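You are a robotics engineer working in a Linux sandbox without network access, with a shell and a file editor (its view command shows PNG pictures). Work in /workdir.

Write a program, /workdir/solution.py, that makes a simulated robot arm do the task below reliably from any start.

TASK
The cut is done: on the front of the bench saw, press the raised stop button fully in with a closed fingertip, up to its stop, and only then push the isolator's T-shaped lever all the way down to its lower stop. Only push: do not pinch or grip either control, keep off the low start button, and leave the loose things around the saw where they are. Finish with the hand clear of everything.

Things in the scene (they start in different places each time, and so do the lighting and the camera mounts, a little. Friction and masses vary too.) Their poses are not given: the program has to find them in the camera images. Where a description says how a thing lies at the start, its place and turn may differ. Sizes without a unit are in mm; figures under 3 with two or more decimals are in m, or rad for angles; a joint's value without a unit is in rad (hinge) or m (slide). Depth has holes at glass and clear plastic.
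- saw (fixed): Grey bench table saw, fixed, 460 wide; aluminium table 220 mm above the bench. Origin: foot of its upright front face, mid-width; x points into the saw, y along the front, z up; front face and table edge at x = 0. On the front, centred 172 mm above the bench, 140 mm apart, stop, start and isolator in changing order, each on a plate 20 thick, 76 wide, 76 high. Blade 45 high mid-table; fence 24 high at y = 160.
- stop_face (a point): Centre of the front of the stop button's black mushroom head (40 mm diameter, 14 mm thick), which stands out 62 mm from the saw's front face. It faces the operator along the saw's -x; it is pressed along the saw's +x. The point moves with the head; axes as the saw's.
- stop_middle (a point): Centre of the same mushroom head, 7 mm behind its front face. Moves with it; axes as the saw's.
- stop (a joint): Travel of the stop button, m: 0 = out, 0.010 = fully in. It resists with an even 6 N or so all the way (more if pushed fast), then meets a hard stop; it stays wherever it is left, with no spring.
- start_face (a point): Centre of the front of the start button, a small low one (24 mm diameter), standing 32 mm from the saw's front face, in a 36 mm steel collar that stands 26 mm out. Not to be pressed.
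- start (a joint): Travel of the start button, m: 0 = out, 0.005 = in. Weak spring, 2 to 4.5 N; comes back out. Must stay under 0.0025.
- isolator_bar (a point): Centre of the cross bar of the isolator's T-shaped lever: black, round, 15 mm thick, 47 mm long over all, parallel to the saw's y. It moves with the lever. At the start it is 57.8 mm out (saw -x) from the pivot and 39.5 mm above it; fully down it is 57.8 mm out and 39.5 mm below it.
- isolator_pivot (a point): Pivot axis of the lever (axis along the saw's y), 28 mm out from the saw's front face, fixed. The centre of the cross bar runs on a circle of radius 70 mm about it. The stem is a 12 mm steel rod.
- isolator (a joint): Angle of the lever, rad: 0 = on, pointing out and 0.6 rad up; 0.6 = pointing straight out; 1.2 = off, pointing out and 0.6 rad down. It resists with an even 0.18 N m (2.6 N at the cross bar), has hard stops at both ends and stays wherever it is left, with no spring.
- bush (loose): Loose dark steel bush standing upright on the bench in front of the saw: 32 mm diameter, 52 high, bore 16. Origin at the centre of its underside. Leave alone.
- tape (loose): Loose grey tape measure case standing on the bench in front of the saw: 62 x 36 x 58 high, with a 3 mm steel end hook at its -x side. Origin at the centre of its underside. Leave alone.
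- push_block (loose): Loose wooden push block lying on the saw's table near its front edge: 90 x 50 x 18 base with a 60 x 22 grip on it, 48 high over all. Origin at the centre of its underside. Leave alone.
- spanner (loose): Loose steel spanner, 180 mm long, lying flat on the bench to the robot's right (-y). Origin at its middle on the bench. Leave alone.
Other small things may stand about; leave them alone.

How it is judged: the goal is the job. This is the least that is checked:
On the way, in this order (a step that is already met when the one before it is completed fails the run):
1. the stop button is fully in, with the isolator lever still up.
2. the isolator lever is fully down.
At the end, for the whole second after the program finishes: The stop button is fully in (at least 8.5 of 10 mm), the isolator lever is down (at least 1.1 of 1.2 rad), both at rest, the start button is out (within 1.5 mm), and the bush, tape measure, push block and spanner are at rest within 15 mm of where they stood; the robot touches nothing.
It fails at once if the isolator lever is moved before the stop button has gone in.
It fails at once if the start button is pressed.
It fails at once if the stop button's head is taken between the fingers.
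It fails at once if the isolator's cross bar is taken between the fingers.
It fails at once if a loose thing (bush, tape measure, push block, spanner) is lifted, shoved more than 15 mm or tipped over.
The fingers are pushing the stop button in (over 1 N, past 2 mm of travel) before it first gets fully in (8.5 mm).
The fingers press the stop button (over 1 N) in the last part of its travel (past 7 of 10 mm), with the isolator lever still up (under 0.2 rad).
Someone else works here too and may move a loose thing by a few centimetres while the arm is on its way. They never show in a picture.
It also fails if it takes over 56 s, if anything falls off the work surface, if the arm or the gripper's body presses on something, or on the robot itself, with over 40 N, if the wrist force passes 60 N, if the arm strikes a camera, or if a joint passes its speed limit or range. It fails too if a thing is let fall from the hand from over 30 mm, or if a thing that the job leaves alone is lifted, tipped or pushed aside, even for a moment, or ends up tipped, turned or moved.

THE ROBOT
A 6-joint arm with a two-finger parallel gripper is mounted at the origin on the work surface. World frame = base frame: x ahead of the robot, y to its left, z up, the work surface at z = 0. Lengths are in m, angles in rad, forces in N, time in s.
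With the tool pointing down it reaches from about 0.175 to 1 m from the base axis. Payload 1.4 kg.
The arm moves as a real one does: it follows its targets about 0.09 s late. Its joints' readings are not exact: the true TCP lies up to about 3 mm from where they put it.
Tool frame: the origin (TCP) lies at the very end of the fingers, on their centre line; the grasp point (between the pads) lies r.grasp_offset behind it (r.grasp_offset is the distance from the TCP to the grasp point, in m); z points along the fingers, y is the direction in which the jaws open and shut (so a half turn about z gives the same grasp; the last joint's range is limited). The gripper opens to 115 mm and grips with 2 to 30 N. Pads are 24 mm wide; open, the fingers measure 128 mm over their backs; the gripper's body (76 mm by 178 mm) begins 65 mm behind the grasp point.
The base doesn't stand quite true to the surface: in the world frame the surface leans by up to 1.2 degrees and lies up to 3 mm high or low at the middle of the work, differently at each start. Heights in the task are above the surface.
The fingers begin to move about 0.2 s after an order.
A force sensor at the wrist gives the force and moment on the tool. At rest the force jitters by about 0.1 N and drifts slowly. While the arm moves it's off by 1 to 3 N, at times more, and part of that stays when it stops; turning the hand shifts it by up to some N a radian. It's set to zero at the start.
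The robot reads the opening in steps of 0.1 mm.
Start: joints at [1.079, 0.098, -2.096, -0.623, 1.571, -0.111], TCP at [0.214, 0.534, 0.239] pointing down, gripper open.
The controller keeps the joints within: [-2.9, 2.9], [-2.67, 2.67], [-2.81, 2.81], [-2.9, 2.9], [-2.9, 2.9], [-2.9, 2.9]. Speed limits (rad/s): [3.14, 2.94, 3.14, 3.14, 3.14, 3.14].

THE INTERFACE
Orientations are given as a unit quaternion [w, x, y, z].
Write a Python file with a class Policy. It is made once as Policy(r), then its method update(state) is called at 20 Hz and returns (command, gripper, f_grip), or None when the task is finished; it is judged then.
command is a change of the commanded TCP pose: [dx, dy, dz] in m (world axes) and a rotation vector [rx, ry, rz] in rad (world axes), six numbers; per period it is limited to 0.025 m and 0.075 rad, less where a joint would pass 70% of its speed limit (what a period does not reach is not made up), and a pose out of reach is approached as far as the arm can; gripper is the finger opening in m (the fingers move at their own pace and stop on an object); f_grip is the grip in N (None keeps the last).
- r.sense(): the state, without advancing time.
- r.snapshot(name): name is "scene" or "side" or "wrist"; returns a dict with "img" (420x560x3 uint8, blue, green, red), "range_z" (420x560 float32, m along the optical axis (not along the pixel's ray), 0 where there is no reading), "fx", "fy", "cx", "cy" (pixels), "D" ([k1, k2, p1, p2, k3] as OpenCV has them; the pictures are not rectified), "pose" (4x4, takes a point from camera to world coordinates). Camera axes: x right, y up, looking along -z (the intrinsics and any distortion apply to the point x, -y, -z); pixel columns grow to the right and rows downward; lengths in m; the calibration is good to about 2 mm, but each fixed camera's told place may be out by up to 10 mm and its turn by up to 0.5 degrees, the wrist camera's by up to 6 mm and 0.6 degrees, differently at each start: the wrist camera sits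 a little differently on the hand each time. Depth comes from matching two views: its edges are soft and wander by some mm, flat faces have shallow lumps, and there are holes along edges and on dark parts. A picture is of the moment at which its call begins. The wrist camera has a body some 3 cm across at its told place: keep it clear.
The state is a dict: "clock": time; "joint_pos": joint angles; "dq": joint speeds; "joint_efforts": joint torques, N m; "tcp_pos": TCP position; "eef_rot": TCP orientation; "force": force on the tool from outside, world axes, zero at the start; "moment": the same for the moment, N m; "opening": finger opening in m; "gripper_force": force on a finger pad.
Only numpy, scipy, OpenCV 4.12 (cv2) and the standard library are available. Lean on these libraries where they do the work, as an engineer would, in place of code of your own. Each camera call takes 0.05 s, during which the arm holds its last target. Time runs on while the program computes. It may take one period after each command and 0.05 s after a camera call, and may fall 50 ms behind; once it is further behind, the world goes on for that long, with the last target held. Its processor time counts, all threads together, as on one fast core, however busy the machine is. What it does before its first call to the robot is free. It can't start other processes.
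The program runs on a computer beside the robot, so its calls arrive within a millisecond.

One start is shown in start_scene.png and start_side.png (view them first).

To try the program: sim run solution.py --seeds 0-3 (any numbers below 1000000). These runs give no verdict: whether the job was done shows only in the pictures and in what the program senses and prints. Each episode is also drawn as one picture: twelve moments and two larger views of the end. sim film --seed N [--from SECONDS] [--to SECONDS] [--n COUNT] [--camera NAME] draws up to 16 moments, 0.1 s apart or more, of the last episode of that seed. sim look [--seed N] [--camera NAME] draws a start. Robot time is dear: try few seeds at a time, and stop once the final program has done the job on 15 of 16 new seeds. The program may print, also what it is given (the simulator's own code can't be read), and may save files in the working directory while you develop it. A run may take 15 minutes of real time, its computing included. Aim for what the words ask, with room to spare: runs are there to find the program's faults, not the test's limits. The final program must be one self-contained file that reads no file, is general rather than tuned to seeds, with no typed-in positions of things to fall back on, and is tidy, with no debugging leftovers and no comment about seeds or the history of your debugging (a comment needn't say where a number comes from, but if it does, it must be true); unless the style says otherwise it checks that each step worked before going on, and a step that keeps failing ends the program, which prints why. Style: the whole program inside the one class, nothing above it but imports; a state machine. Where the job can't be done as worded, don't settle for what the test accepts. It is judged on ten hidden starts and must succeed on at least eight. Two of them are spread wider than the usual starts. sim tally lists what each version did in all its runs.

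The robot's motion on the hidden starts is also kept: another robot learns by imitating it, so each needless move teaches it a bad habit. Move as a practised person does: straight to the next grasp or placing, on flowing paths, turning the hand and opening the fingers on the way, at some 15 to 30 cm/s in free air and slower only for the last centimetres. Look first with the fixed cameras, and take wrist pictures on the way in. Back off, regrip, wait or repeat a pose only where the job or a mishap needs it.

View /workdir/start_scene.png

View /workdir/start_side.png

```bash
cd /workdir; ls -la; sim --help; sim run --help; sim look --help; python -V; nproc
```

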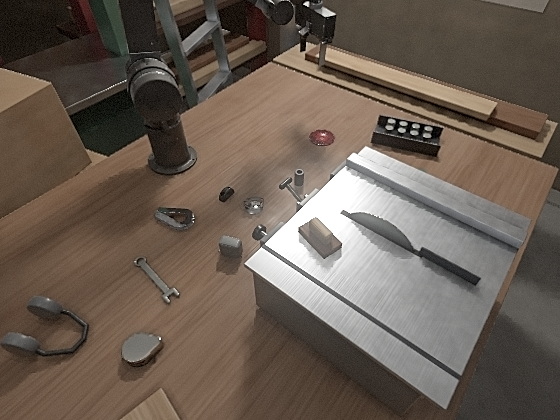

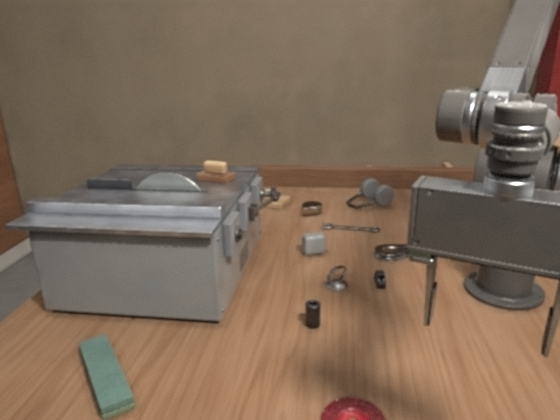

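```text
total 644
drwxr-xr-x  3 agent agent   4096 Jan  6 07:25 .
drwxr-xr-x 23 root  root    4096 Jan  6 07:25 ..
drwxr-xr-x  2 agent agent   4096 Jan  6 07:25 pics
-rw-r--r--  1 agent agent 367855 Jan  1  1970 start_scene.png
-rw-r--r--  1 agent agent 276242 Jan  1  1970 start_side.png
usage: sim [-h] {run,look,film,tally} ...

positional arguments:
  {run,look,film,tally}

options:
  -h, --help            show this help message and exit
usage: sim run [-h] [--seeds SEEDS] [--film] program

positional arguments:
  program

options:
  -h, --help     show this help message and exit
  --seeds SEEDS
  --film
usage: sim look [-h] [--seed SEED] [--camera CAMERA]

options:
  -h, --help       show this help message and exit
  --seed SEED
  --camera CAMERA
Python 3.13.15
4
```

```bash
cd /workdir; mkdir -p d; cat > cap.py <<'E'
import numpy as np, pickle, time
class Policy:
    def __init__(s,r):
        s.r=r
    def update(s,st):
        d={n:s.r.snapshot(n) for n in ("scene","side","wrist")}
        d['st']=st
        print(st, s.r.grasp_offset,[a for a in dir(s.r) if a[0]!='_'])
        for n in ("scene","side","wrist"):
            print(n,{k:np.round(v,4).tolist() for k,v in d[n].items() if k not in('img','range_z')})
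        pickle.dump(d,open('d/cap_%d.pkl'%int(time.time()*1000),'wb'))
        return None
E
sim run cap.py --seeds 0-5; ls d pics; python -c "import matplotlib; print('mpl')"
```

```text
seed 0: ran (1.45 s)
  peaks (forces smoothed over 0.04 s; joint_speed as a share of its limit): {'wrist_N': 0.02, 'joint_speed': 0.0}
  printed:
    {'clock': 0.0, 'joint_pos': array([ 1.07860022,  0.09859557, -2.09572106, -0.62243426,  1.57080466,
           -0.11140382]), 'dq': array([ 0.00067871, -0.00046269, -0.00098829, -0.00310694, -0.00164378,
            0.00013953]), 'joint_efforts': array([-1.21904614e-02, -1.78117908e+01,  1.51901587e+01, -2.31553049e+00,
           -1.62946171e-02,  1.62085005e-02]), 'tcp_pos': array([0.21365371, 0.5337161 , 0.23805226]), 'eef_rot': array([ 2.48800849e-04,  8.28147245e-01,  5.60510344e-01, -4.82688597e-04]), 'force': array([0., 0., 0.]), 'moment': array([-8.69471379e-05, -1.22337401e-03,  7.40031660e-04]), 'gripper_force': 0.0, 'opening': 0.11507999999999999} 0.0115 ['PlanningError', 'grasp_offset', 'sense', 'snapshot']
    scene {'fx': 360.383, 'fy': 360.383, 'cx': 280.5312, 'cy': 211.5008, 'D': [0.0185, 0.0, 0.0, 0.0, 0.0], 'pose': [[0.7987, -0.4566, 0.3919, 0.901], [0.6017, 0.5983, -0.5291, -0.5707], [0.0072, 0.6585, 0.7526, 0.8709], [0.0, 0.0, 0.0, 1.0]]}
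    side {'fx': 463.8212, 'fy': 463.8212, 'cx': 276.9775, 'cy': 216.4864, 'D': [-0.0146, 0.0, 0.0, 0.0, 0.0], 'pose': [[-0.9881, 0.0724, -0.1355, 0.3844], [-0.1523, -0.3468, 0.9255, 0.9899], [0.02, 0.9351, 0.3537, 0.5468], [0.0, 0.0, 0.0, 1.0]]}
    wrist {'fx': 398.8771, 'fy': 398.8771, 'cx': 279.0678, 'cy': 210.3037, 'D': [-0.0835, 0.0, 0.0, 0.0, 0.0], 'pose': [[0.9286, 0.3534, 0.1135, 0.2541], [-0.3712, 0.8843, 0.2833, 0.6073], [-0.0003, -0.3052, 0.9523, 0.3869], [0.0, 0.0, 0.0, 1.0]]}
seed 1: ran (1.45 s)
  peaks (forces smoothed over 0.04 s; joint_speed as a share of its limit): {'wrist_N': 0.02, 'joint_speed': 0.0}
  printed:
    {'clock': 0.0, 'joint_pos': array([ 1.07861015,  0.09792135, -2.09572683, -0.62241551,  1.57080816,
           -0.11139904]), 'dq': array([-0.00034866,  0.00016684, -0.00150546, -0.00068154,  0.00183184,
            0.00129395]), 'joint_efforts': array([ -0.27041438, -20.77954304,  15.38918308,  -2.32415113,
             0.02246969,   0.03762589]), 'tcp_pos': array([0.21365695, 0.53373569, 0.23843127]), 'eef_rot': array([ 9.62044426e-05,  8.28145906e-01,  5.60512543e-01, -1.95902267e-04]), 'force': array([0., 0., 0.]), 'moment': array([0.0141796 , 0.00945252, 0.00534303]), 'gripper_force': 0.0, 'opening': 0.11507999999999999} 0.0115 ['PlanningError', 'grasp_offset', 'sense', 'snapshot']
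    scene {'fx': 360.383, 'fy': 360.383, 'cx': 280.5312, 'cy': 211.5008, 'D': [0.0185, 0.0, 0.0, 0.0, 0.0], 'pose': [[0.8088, -0.4227, 0.4089, 0.9189], [0.5881, 0.5883, -0.555, -0.5804], [-0.006, 0.6893, 0.7244, 0.8259], [0.0, 0.0, 0.0, 1.0]]}
    side {'fx': 463.8212, 'fy': 463.8212, 'cx': 276.9775, 'cy': 216.4864, 'D': [-0.0146, 0.0, 0.0, 0.0, 0.0], 'pose': [[-0.9913, 0.0439, -0.1245, 0.3929], [-0.132, -0.3482, 0.9281, 1.0104], [-0.0026, 0.9364, 0.3509, 0.5482], [0.0, 0.0, 0.0, 1.0]]}
    wrist {'fx': 398.8771, 'fy': 398.8771, 'cx': 279.0678, 'cy': 210.3037, 'D': [-0.0835, 0.0, 0.0, 0.0, 0.0], 'pose': [[0.9286, 0.3534, 0.1133, 0.254], [-0.3711, 0.8845, 0.2828, 0.6073], [-0.0002, -0.3046, 0.9525, 0.3874], [0.0, 0.0, 0.0, 1.0]]}
seed 2: ran (1.45 s)
  peaks (forces smoothed over 0.04 s; joint_speed as a share of its limit): {'wrist_N': 0.02, 'joint_speed': 0.0}
  printed:
    {'clock': 0.0, 'joint_pos': array([ 1.07860212,  0.09860139, -2.09572234, -0.62243563,  1.5708026 ,
           -0.1113981 ]), 'dq': array([-0.00046717, -0.00066024,  0.00093757,  0.00063082,  0.0007306 ,
           -0.00109345]), 'joint_efforts': array([ 5.55159437e-02, -1.80146272e+01,  1.51486680e+01, -2.31298978e+00,
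           -1.12794521e-02, -2.92571971e-02]), 'tcp_pos': array([0.21365283, 0.53371582, 0.23804849]), 'eef_rot': array([ 2.51046703e-04,  8.28148314e-01,  5.60508762e-01, -4.84749720e-04]), 'force': array([0., 0., 0.]), 'moment': array([-0.00021767,  0.00205999,  0.00155342]), 'gripper_force': 0.0, 'opening': 0.11507999999999999} 0.0115 ['PlanningError', 'grasp_offset', 'sense', 'snapshot']
    scene {'fx': 360.383, 'fy': 360.383, 'cx': 280.5312, 'cy': 211.5008, 'D': [0.0185, 0.0, 0.0, 0.0, 0.0], 'pose': [[0.7936, -0.458, 0.4005, 0.9157], [0.6084, 0.6003, -0.5192, -0.5635], [-0.0027, 0.6557, 0.755, 0.8497], [0.0, 0.0, 0.0, 1.0]]}
    side {'fx': 463.8212, 'fy': 463.8212, 'cx': 276.9775, 'cy': 216.4864, 'D': [-0.0146, 0.0, 0.0, 0.0, 0.0], 'pose': [[-0.9873, 0.0559, -0.1485, 0.3792], [-0.1587, -0.371, 0.915, 1.0082], [-0.0039, 0.927, 0.3751, 0.5835], [0.0, 0.0, 0.0, 1.0]]}
    wrist {'fx': 398.8771, 'fy': 398.8771, 'cx': 279.0678, 'cy': 210.3037, 'D': [-0.0835, 0.0, 0.0, 0.0, 0.0], 'pose': [[0.9286, 0.3534, 0.1135, 0.2541], [-0.3712, 0.8843, 0.2833, 0.6073], [-0.0003, -0.3052, 0.9523, 0.387], [0.0, 0.0, 0.0, 1.0]]}
seed 3: ran (1.45 s)
  peaks (forces smoothed over 0.04 s; joint_speed as a share of its limit): {'wrist_N': 0.03, 'joint_speed': 0.0}
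  printed:
    {'clock': 0.0, 'joint_pos': array([ 1.07858983,  0.09860227, -2.09572402, -0.62243571,  1.57079953,
           -0.11140017]), 'dq': array([-7.13883623e-04,  8.65372353e-04,  4.20281979e-05,  1.63561050e-03,
           -2.46061849e-05, -5.51621621e-04]), 'joint_efforts': array([ 3.47026890e-01, -1.80904039e+01,  1.51327605e+01, -2.26687834e+00,
            2.12039028e-02, -5.68940922e-03]), 'tcp_pos': array([0.21365959, 0.53371217, 0.23804711]), 'eef_rot': array([ 2.52978460e-04,  8.28151178e-01,  5.60504529e-01, -4.85131940e-04]), 'force': array([0., 0., 0.]), 'moment': array([-0.01116281,  0.0017484 ,  0.00850969]), 'gripper_force': 0.0, 'opening': 0.11507999999999999} 0.0115 ['PlanningError', 'grasp_offset', 'sense', 'snapshot']
    scene {'fx': 360.383, 'fy': 360.383, 'cx': 280.5312, 'cy': 211.5008, 'D': [0.0185, 0.0, 0.0, 0.0, 0.0], 'pose': [[0.7927, -0.4732, 0.3843, 0.9022], [0.6094, 0.5995, -0.5189, -0.5711], [0.0151, 0.6456, 0.7636, 0.8597], [0.0, 0.0, 0.0, 1.0]]}
    side {'fx': 463.8212, 'fy': 463.8212, 'cx': 276.9775, 'cy': 216.4864, 'D': [-0.0146, 0.0, 0.0, 0.0, 0.0], 'pose': [[-0.9892, 0.0356, -0.1422, 0.353], [-0.1462, -0.3154, 0.9376, 1.0205], [-0.0115, 0.9483, 0.3172, 0.5354], [0.0, 0.0, 0.0, 1.0]]}
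    wrist {'fx': 398.8771, 'fy': 398.8771, 'cx': 279.0678, 'cy': 210.3037, 'D': [-0.0835, 0.0, 0.0, 0.0, 0.0], 'pose': [[0.9286, 0.3534, 0.1135, 0.2541], [-0.3712, 0.8843, 0.2833, 0.6073], [-0.0003, -0.3052, 0.9523, 0.3869], [0.0, 0.0, 0.0, 1.0]]}
seed 4: ran (1.45 s)
  peaks (forces smoothed over 0.04 s; joint_speed as a share of its limit): {'wrist_N': 0.02, 'joint_speed': 0.0}
  printed:
    {'clock': 0.0, 'joint_pos': array([ 1.07860774,  0.09792082, -2.09572632, -0.62242856,  1.57080647,
           -0.11140039]), 'dq': array([-0.00026309,  0.00051315, -0.0004635 ,  0.00041216, -0.00046056,
            0.00016156]), 'joint_efforts': array([ -0.19045252, -20.85240719,  15.35797714,  -2.31499797,
            -0.05130712,  -0.02229168]), 'tcp_pos': array([0.21365998, 0.53373768, 0.23843403]), 'eef_rot': array([ 9.36785150e-05,  8.28146201e-01,  5.60512110e-01, -1.89274679e-04]), 'force': array([0., 0., 0.]), 'moment': array([ 0.0019802 , -0.00370362,  0.01733115]), 'gripper_force': 0.0, 'opening': 0.11507999999999999} 0.0115 ['PlanningError', 'grasp_offset', 'sense', 'snapshot']
    scene {'fx': 360.383, 'fy': 360.383, 'cx': 280.5312, 'cy': 211.5008, 'D': [0.0185, 0.0, 0.0, 0.0, 0.0], 'pose': [[0.7825, -0.4477, 0.4328, 0.9265], [0.6223, 0.5867, -0.5182, -0.5393], [-0.0219, 0.6748, 0.7376, 0.8605], [0.0, 0.0, 0.0, 1.0]]}
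    side {'fx': 463.8212, 'fy': 463.8212, 'cx': 276.9775, 'cy': 216.4864, 'D': [-0.0146, 0.0, 0.0, 0.0, 0.0], 'pose': [[-0.9933, 0.0594, -0.0988, 0.4059], [-0.1135, -0.3546, 0.9281, 0.9833], [0.0201, 0.9331, 0.359, 0.5626], [0.0, 0.0, 0.0, 1.0]]}
    wrist {'fx': 398.8771, 'fy': 398.8771, 'cx': 279.0678, 'cy': 210.3037, 'D': [-0.0835, 0.0, 0.0, 0.0, 0.0], 'pose': [[0.9286, 0.3535, 0.1132, 0.254], [-0.3712, 0.8845, 0.2828, 0.6073], [-0.0002, -0.3046, 0.9525, 0.3874], [0.0, 0.0, 0.0, 1.0]]}
seed 5: ran (1.45 s)
  peaks (forces smoothed over 0.04 s; joint_speed as a share of its limit): {'wrist_N': 0.01, 'joint_speed': 0.0}
  printed:
    {'clock': 0.0, 'joint_pos': array([ 1.07860308,  0.09860048, -2.09572329, -0.62243807,  1.57080668,
           -0.11140252]), 'dq': array([ 0.00046725,  0.00149915, -0.00035767, -0.00209086,  0.00047434,
            0.00027274]), 'joint_efforts': array([ -0.02844152, -18.14800825,  15.08804027,  -2.27744897,
            -0.06190551,   0.01880754]), 'tcp_pos': array([0.21365161, 0.53371653, 0.23804892]), 'eef_rot': array([ 2.48680648e-04,  8.28146809e-01,  5.60510987e-01, -4.84632757e-04]), 'force': array([0., 0., 0.]), 'moment': array([-0.01667934, -0.00586631, -0.00142298]), 'gripper_force': 0.0, 'opening': 0.11507999999999999} 0.0115 ['PlanningError', 'grasp_offset', 'sense', 'snapshot']
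    scene {'fx': 360.383, 'fy': 360.383, 'cx': 280.5312, 'cy': 211.5008, 'D': [0.0185, 0.0, 0.0, 0.0, 0.0], 'pose': [[0.8023, -0.4537, 0.388, 0.9093], [0.5966, 0.5873, -0.547, -0.5854], [0.0203, 0.6703, 0.7418, 0.8483], [0.0, 0.0, 0.0, 1.0]]}
    side {'fx': 463.8212, 'fy': 463.8212, 'cx': 276.9775, 'cy': 216.4864, 'D': [-0.0146, 0.0, 0.0, 0.0, 0.0], 'pose': [[-0.9895, 0.0237, -0.1428, 0.3649], [-0.1419, -0.3533, 0.9247, 0.9964], [-0.0285, 0.9352, 0.3529, 0.5724], [0.0, 0.0, 0.0, 1.0]]}
    wrist {'fx': 398.8771, 'fy': 398.8771, 'cx': 279.0678, 'cy': 210.3037, 'D': [-0.0835, 0.0, 0.0, 0.0, 0.0], 'pose': [[0.9286, 0.3534, 0.1135, 0.2541], [-0.3712, 0.8843, 0.2833, 0.6073], [-0.0003, -0.3052, 0.9523, 0.3869], [0.0, 0.0, 0.0, 1.0]]}
6 run
d:
cap_1799220359744.pkl
cap_1799220359780.pkl
cap_1799220359824.pkl
cap_1799220359860.pkl
cap_1799220364054.pkl
cap_1799220364249.pkl

pics:
Traceback (most recent call last):
  File "<string>", line 1, in <module>
    import matplotlib; print('mpl')
    ^^^^^^^^^^^^^^^^^
ModuleNotFoundError: No module named 'matplotlib'
```

```bash
cd /workdir; cat > v.py <<'E'
import pickle,glob,numpy as np,cv2
def cloud(s):
    h,w=s['range_z'].shape
    u,v=np.meshgrid(np.arange(w),np.arange(h))
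    K=np.array([[s['fx'],0,s['cx']],[0,s['fy'],s['cy']],[0,0,1]])
    n=cv2.undistortPoints(np.stack([u,v],-1).reshape(-1,1,2).astype(np.float32),K,np.array(s['D'])).reshape(h,w,2)
    z=s['range_z']
    P=np.stack([n[...,0]*z,-n[...,1]*z,-z],-1)
    T=np.array(s['pose'])
    return P@T[:3,:3].T+T[:3,3], z>0
if __name__=='__main__':
    rows=[];tops=[]
    for f in sorted(glob.glob('d/cap*.pkl')):
        d=pickle.load(open(f,'rb'))
        rows.append(np.hstack([d[n]['img'] for n in('scene','side','wrist')]))
        t=[]
        for n in('scene','side'):
            P,m=cloud(d[n]);P=P[m]
            im=np.zeros((450,450,3),np.uint8)
            k=(P[:,2]>0.1)&(P[:,2]<0.3)
            P=P[k];P=P[np.argsort(P[:,2])]
            r=((1.1-P[:,0])*500).astype(int);c=((.45-P[:,1])*500).astype(int)
            k=(r>=0)&(r<450)&(c>=0)&(c<450)
            col=cv2.applyColorMap(((P[:,2]-.1)/.2*255).astype(np.uint8)[:,None],cv2.COLORMAP_JET)[:,0]
            im[r[k],c[k]]=col[k];t.append(im)
        tops.append(np.hstack(t))
    cv2.imwrite('a.png',np.vstack(rows[:3]));cv2.imwrite('b.png',np.vstack(rows[3:]))
    cv2.imwrite('c.png',np.hstack([np.vstack(tops[:3]),np.vstack(tops[3:])]))
E
python v.py
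```

View /workdir/a.png

View /workdir/b.png

View /workdir/c.png

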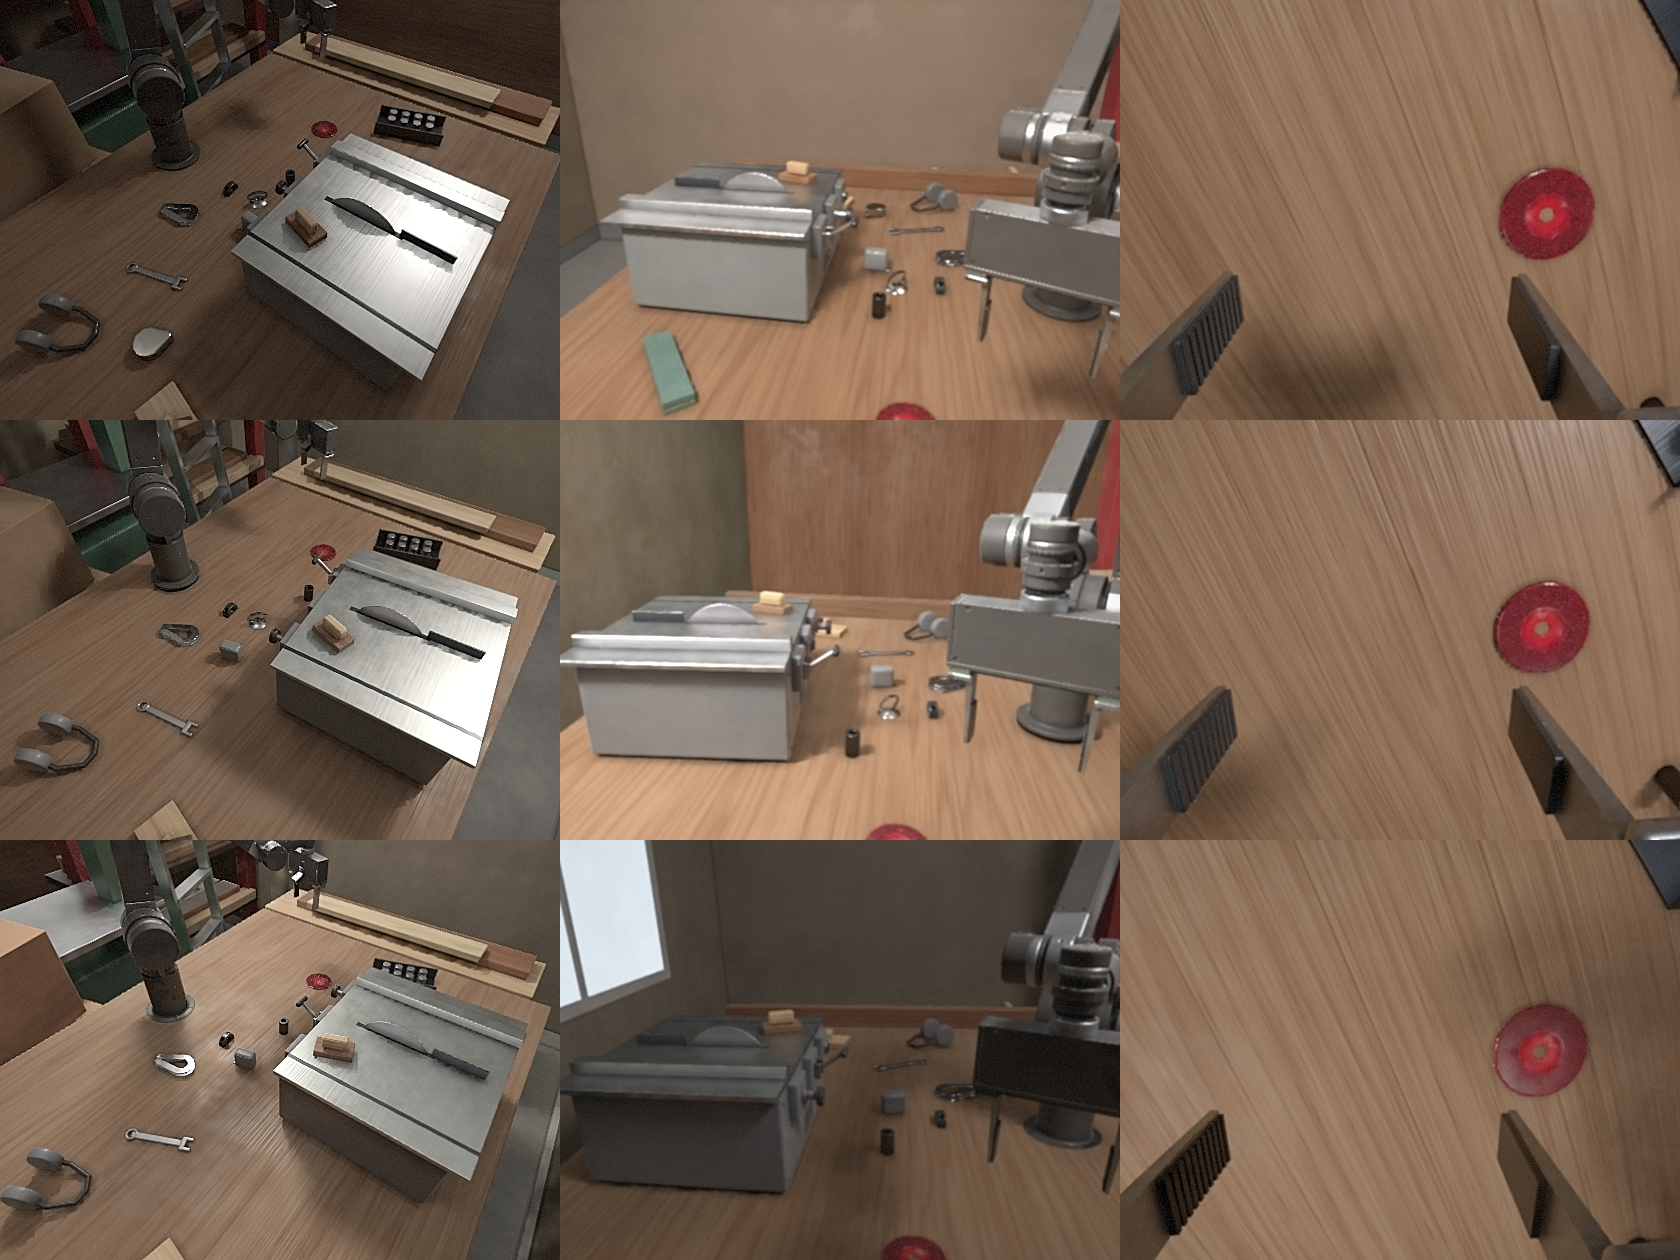

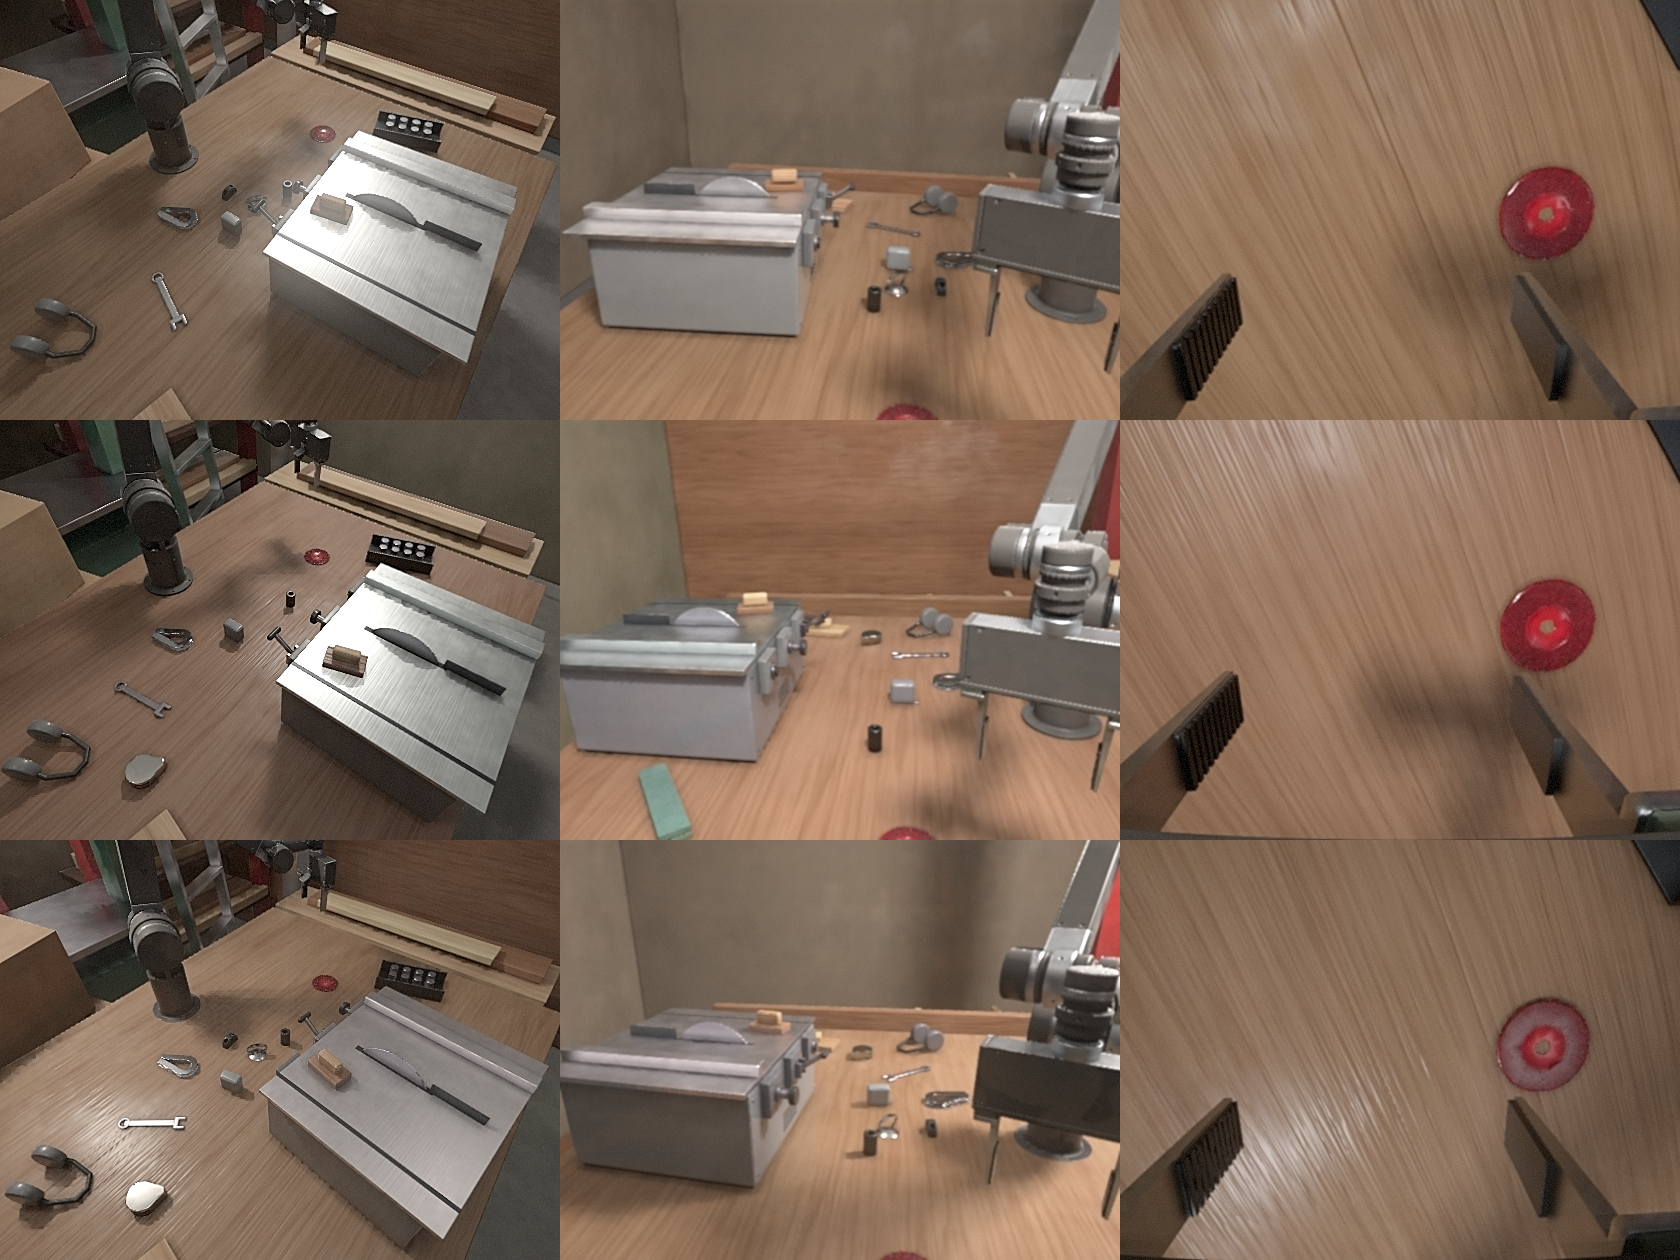

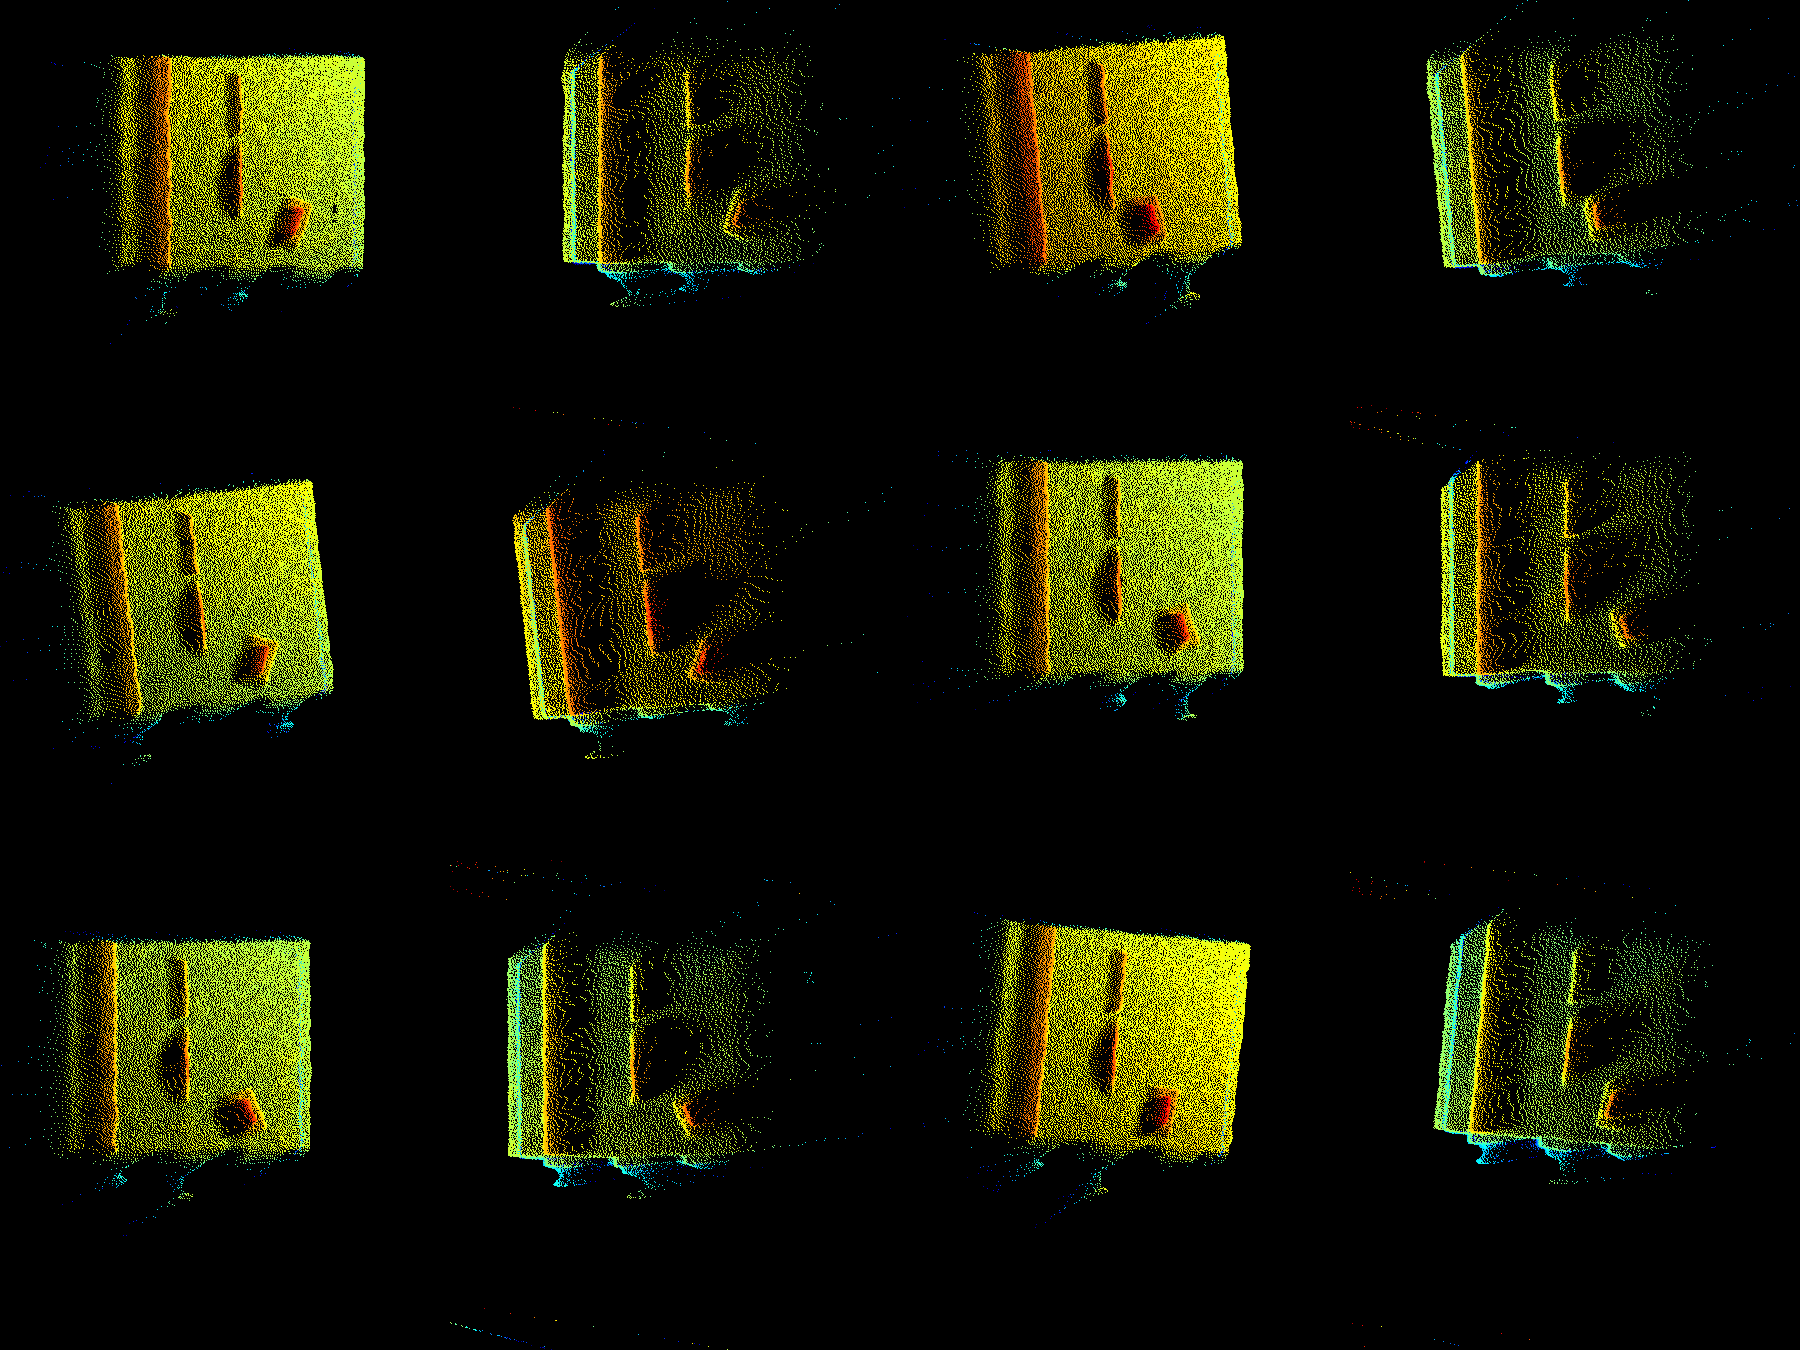

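```bash
cd /workdir; cat > p1.py <<'E'
from v import *
def plane(P,tol):
    k=np.abs(P[:,2]-np.median(P[:,2]))<0.02
    for t in (0.01,0.006,tol,tol):
        A=np.c_[P[:,:2],np.ones(len(P))]
        c=np.linalg.lstsq(A[k],P[k,2],rcond=None)[0]; k=np.abs(A@c-P[:,2])<t
    return c,k
ims=[]
for f in sorted(glob.glob('d/cap*.pkl')):
    d=pickle.load(open(f,'rb'))
    W,m=cloud(d['scene'])
    band=(m&(np.abs(W[...,2]-.22)<.035)&(np.hypot(W[...,0],W[...,1])<1.3)).astype(np.uint8)
    n,l,s,_=cv2.connectedComponentsWithStats(band); b=l==1+np.argmax(s[1:,4])
    c,k=plane(W[b],.004)
    top=np.zeros_like(band);top[b]=k
    top=cv2.morphologyEx(top,cv2.MORPH_OPEN,np.ones((3,3),np.uint8))
    Q=W[top>0]
    (cx,cy),(a,bb),ang=cv2.minAreaRect(Q[:,:2].astype(np.float32))
    yaw=np.radians((ang+45)%90-45)
    z=np.array([-c[0],-c[1],1]);z/=np.linalg.norm(z);x=np.array([np.cos(yaw),np.sin(yaw),0]);x-=z*(x@z);x/=np.linalg.norm(x)
    R=np.c_[x,np.cross(z,x),z]
    L=Q@R; lo,hi=np.percentile(L,[.2,99.8],axis=0)
    o=R@np.array([lo[0],(lo[1]+hi[1])/2,np.median(L[:,2])-.22])
    cb,_=plane(W[m&(np.abs(W[...,2])<.03)&(W[...,0]>0.1)&(W[...,0]<.6)&(np.abs(W[...,1])<.5)],.004)
    print(np.round(c,3),np.round(cb,3),round(yaw,3),np.round(hi-lo,3),np.round(o,3))
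    row=[]
    for nme in('scene','side'):
        P,mm=cloud(d[nme]);L=(P[mm]-o)@R
        im=np.zeros((300,600,3),np.uint8)
        k=(L[:,2]>.12)&(L[:,2]<.26);L=L[k];L=L[np.argsort(L[:,2])]
        r=((.15-L[:,0])*1000).astype(int);cc=((.3-L[:,1])*1000).astype(int)
        k=(r>=0)&(r<299)&(cc>=0)&(cc<599)
        col=cv2.applyColorMap(((L[:,2]-.12)/.14*255).astype(np.uint8)[:,None],cv2.COLORMAP_JET)[:,0]
        for yy in(160,300,440): im[:,yy]=70
        for xx in(150,212,236): im[xx]=70
        for i in(0,1):
          for j in (0,1): im[r[k]+i,cc[k]+j]=col[k]
        row.append(im)
    ims.append(np.hstack(row))
cv2.imwrite('a.png',np.vstack(ims))
E
python p1.py
```

View /workdir/a.png

```text
[0.005 0.022 0.218] [ 0.004  0.022 -0.001] -0.002 [0.421 0.488 0.008] [ 0.564 -0.029 -0.   ]
[0.022 0.002 0.201] [ 0.022  0.003 -0.019] 0.11 [0.423 0.485 0.008] [ 0.593  0.022 -0.006]
[-0.015  0.005  0.229] [-0.015  0.003  0.011] 0.01 [0.418 0.483 0.008] [0.593 0.07  0.   ]
[-0.008  0.019  0.237] [-0.006  0.018  0.015] 0.082 [0.423 0.487 0.008] [0.582 0.014 0.013]
[-0.004  0.014  0.222] [-0.004  0.013  0.002] 0.002 [0.421 0.488 0.008] [ 0.653  0.011 -0.001]
[-0.016 -0.002  0.237] [-0.018 -0.003  0.018] -0.098 [0.423 0.488 0.008] [0.608 0.032 0.008]
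```

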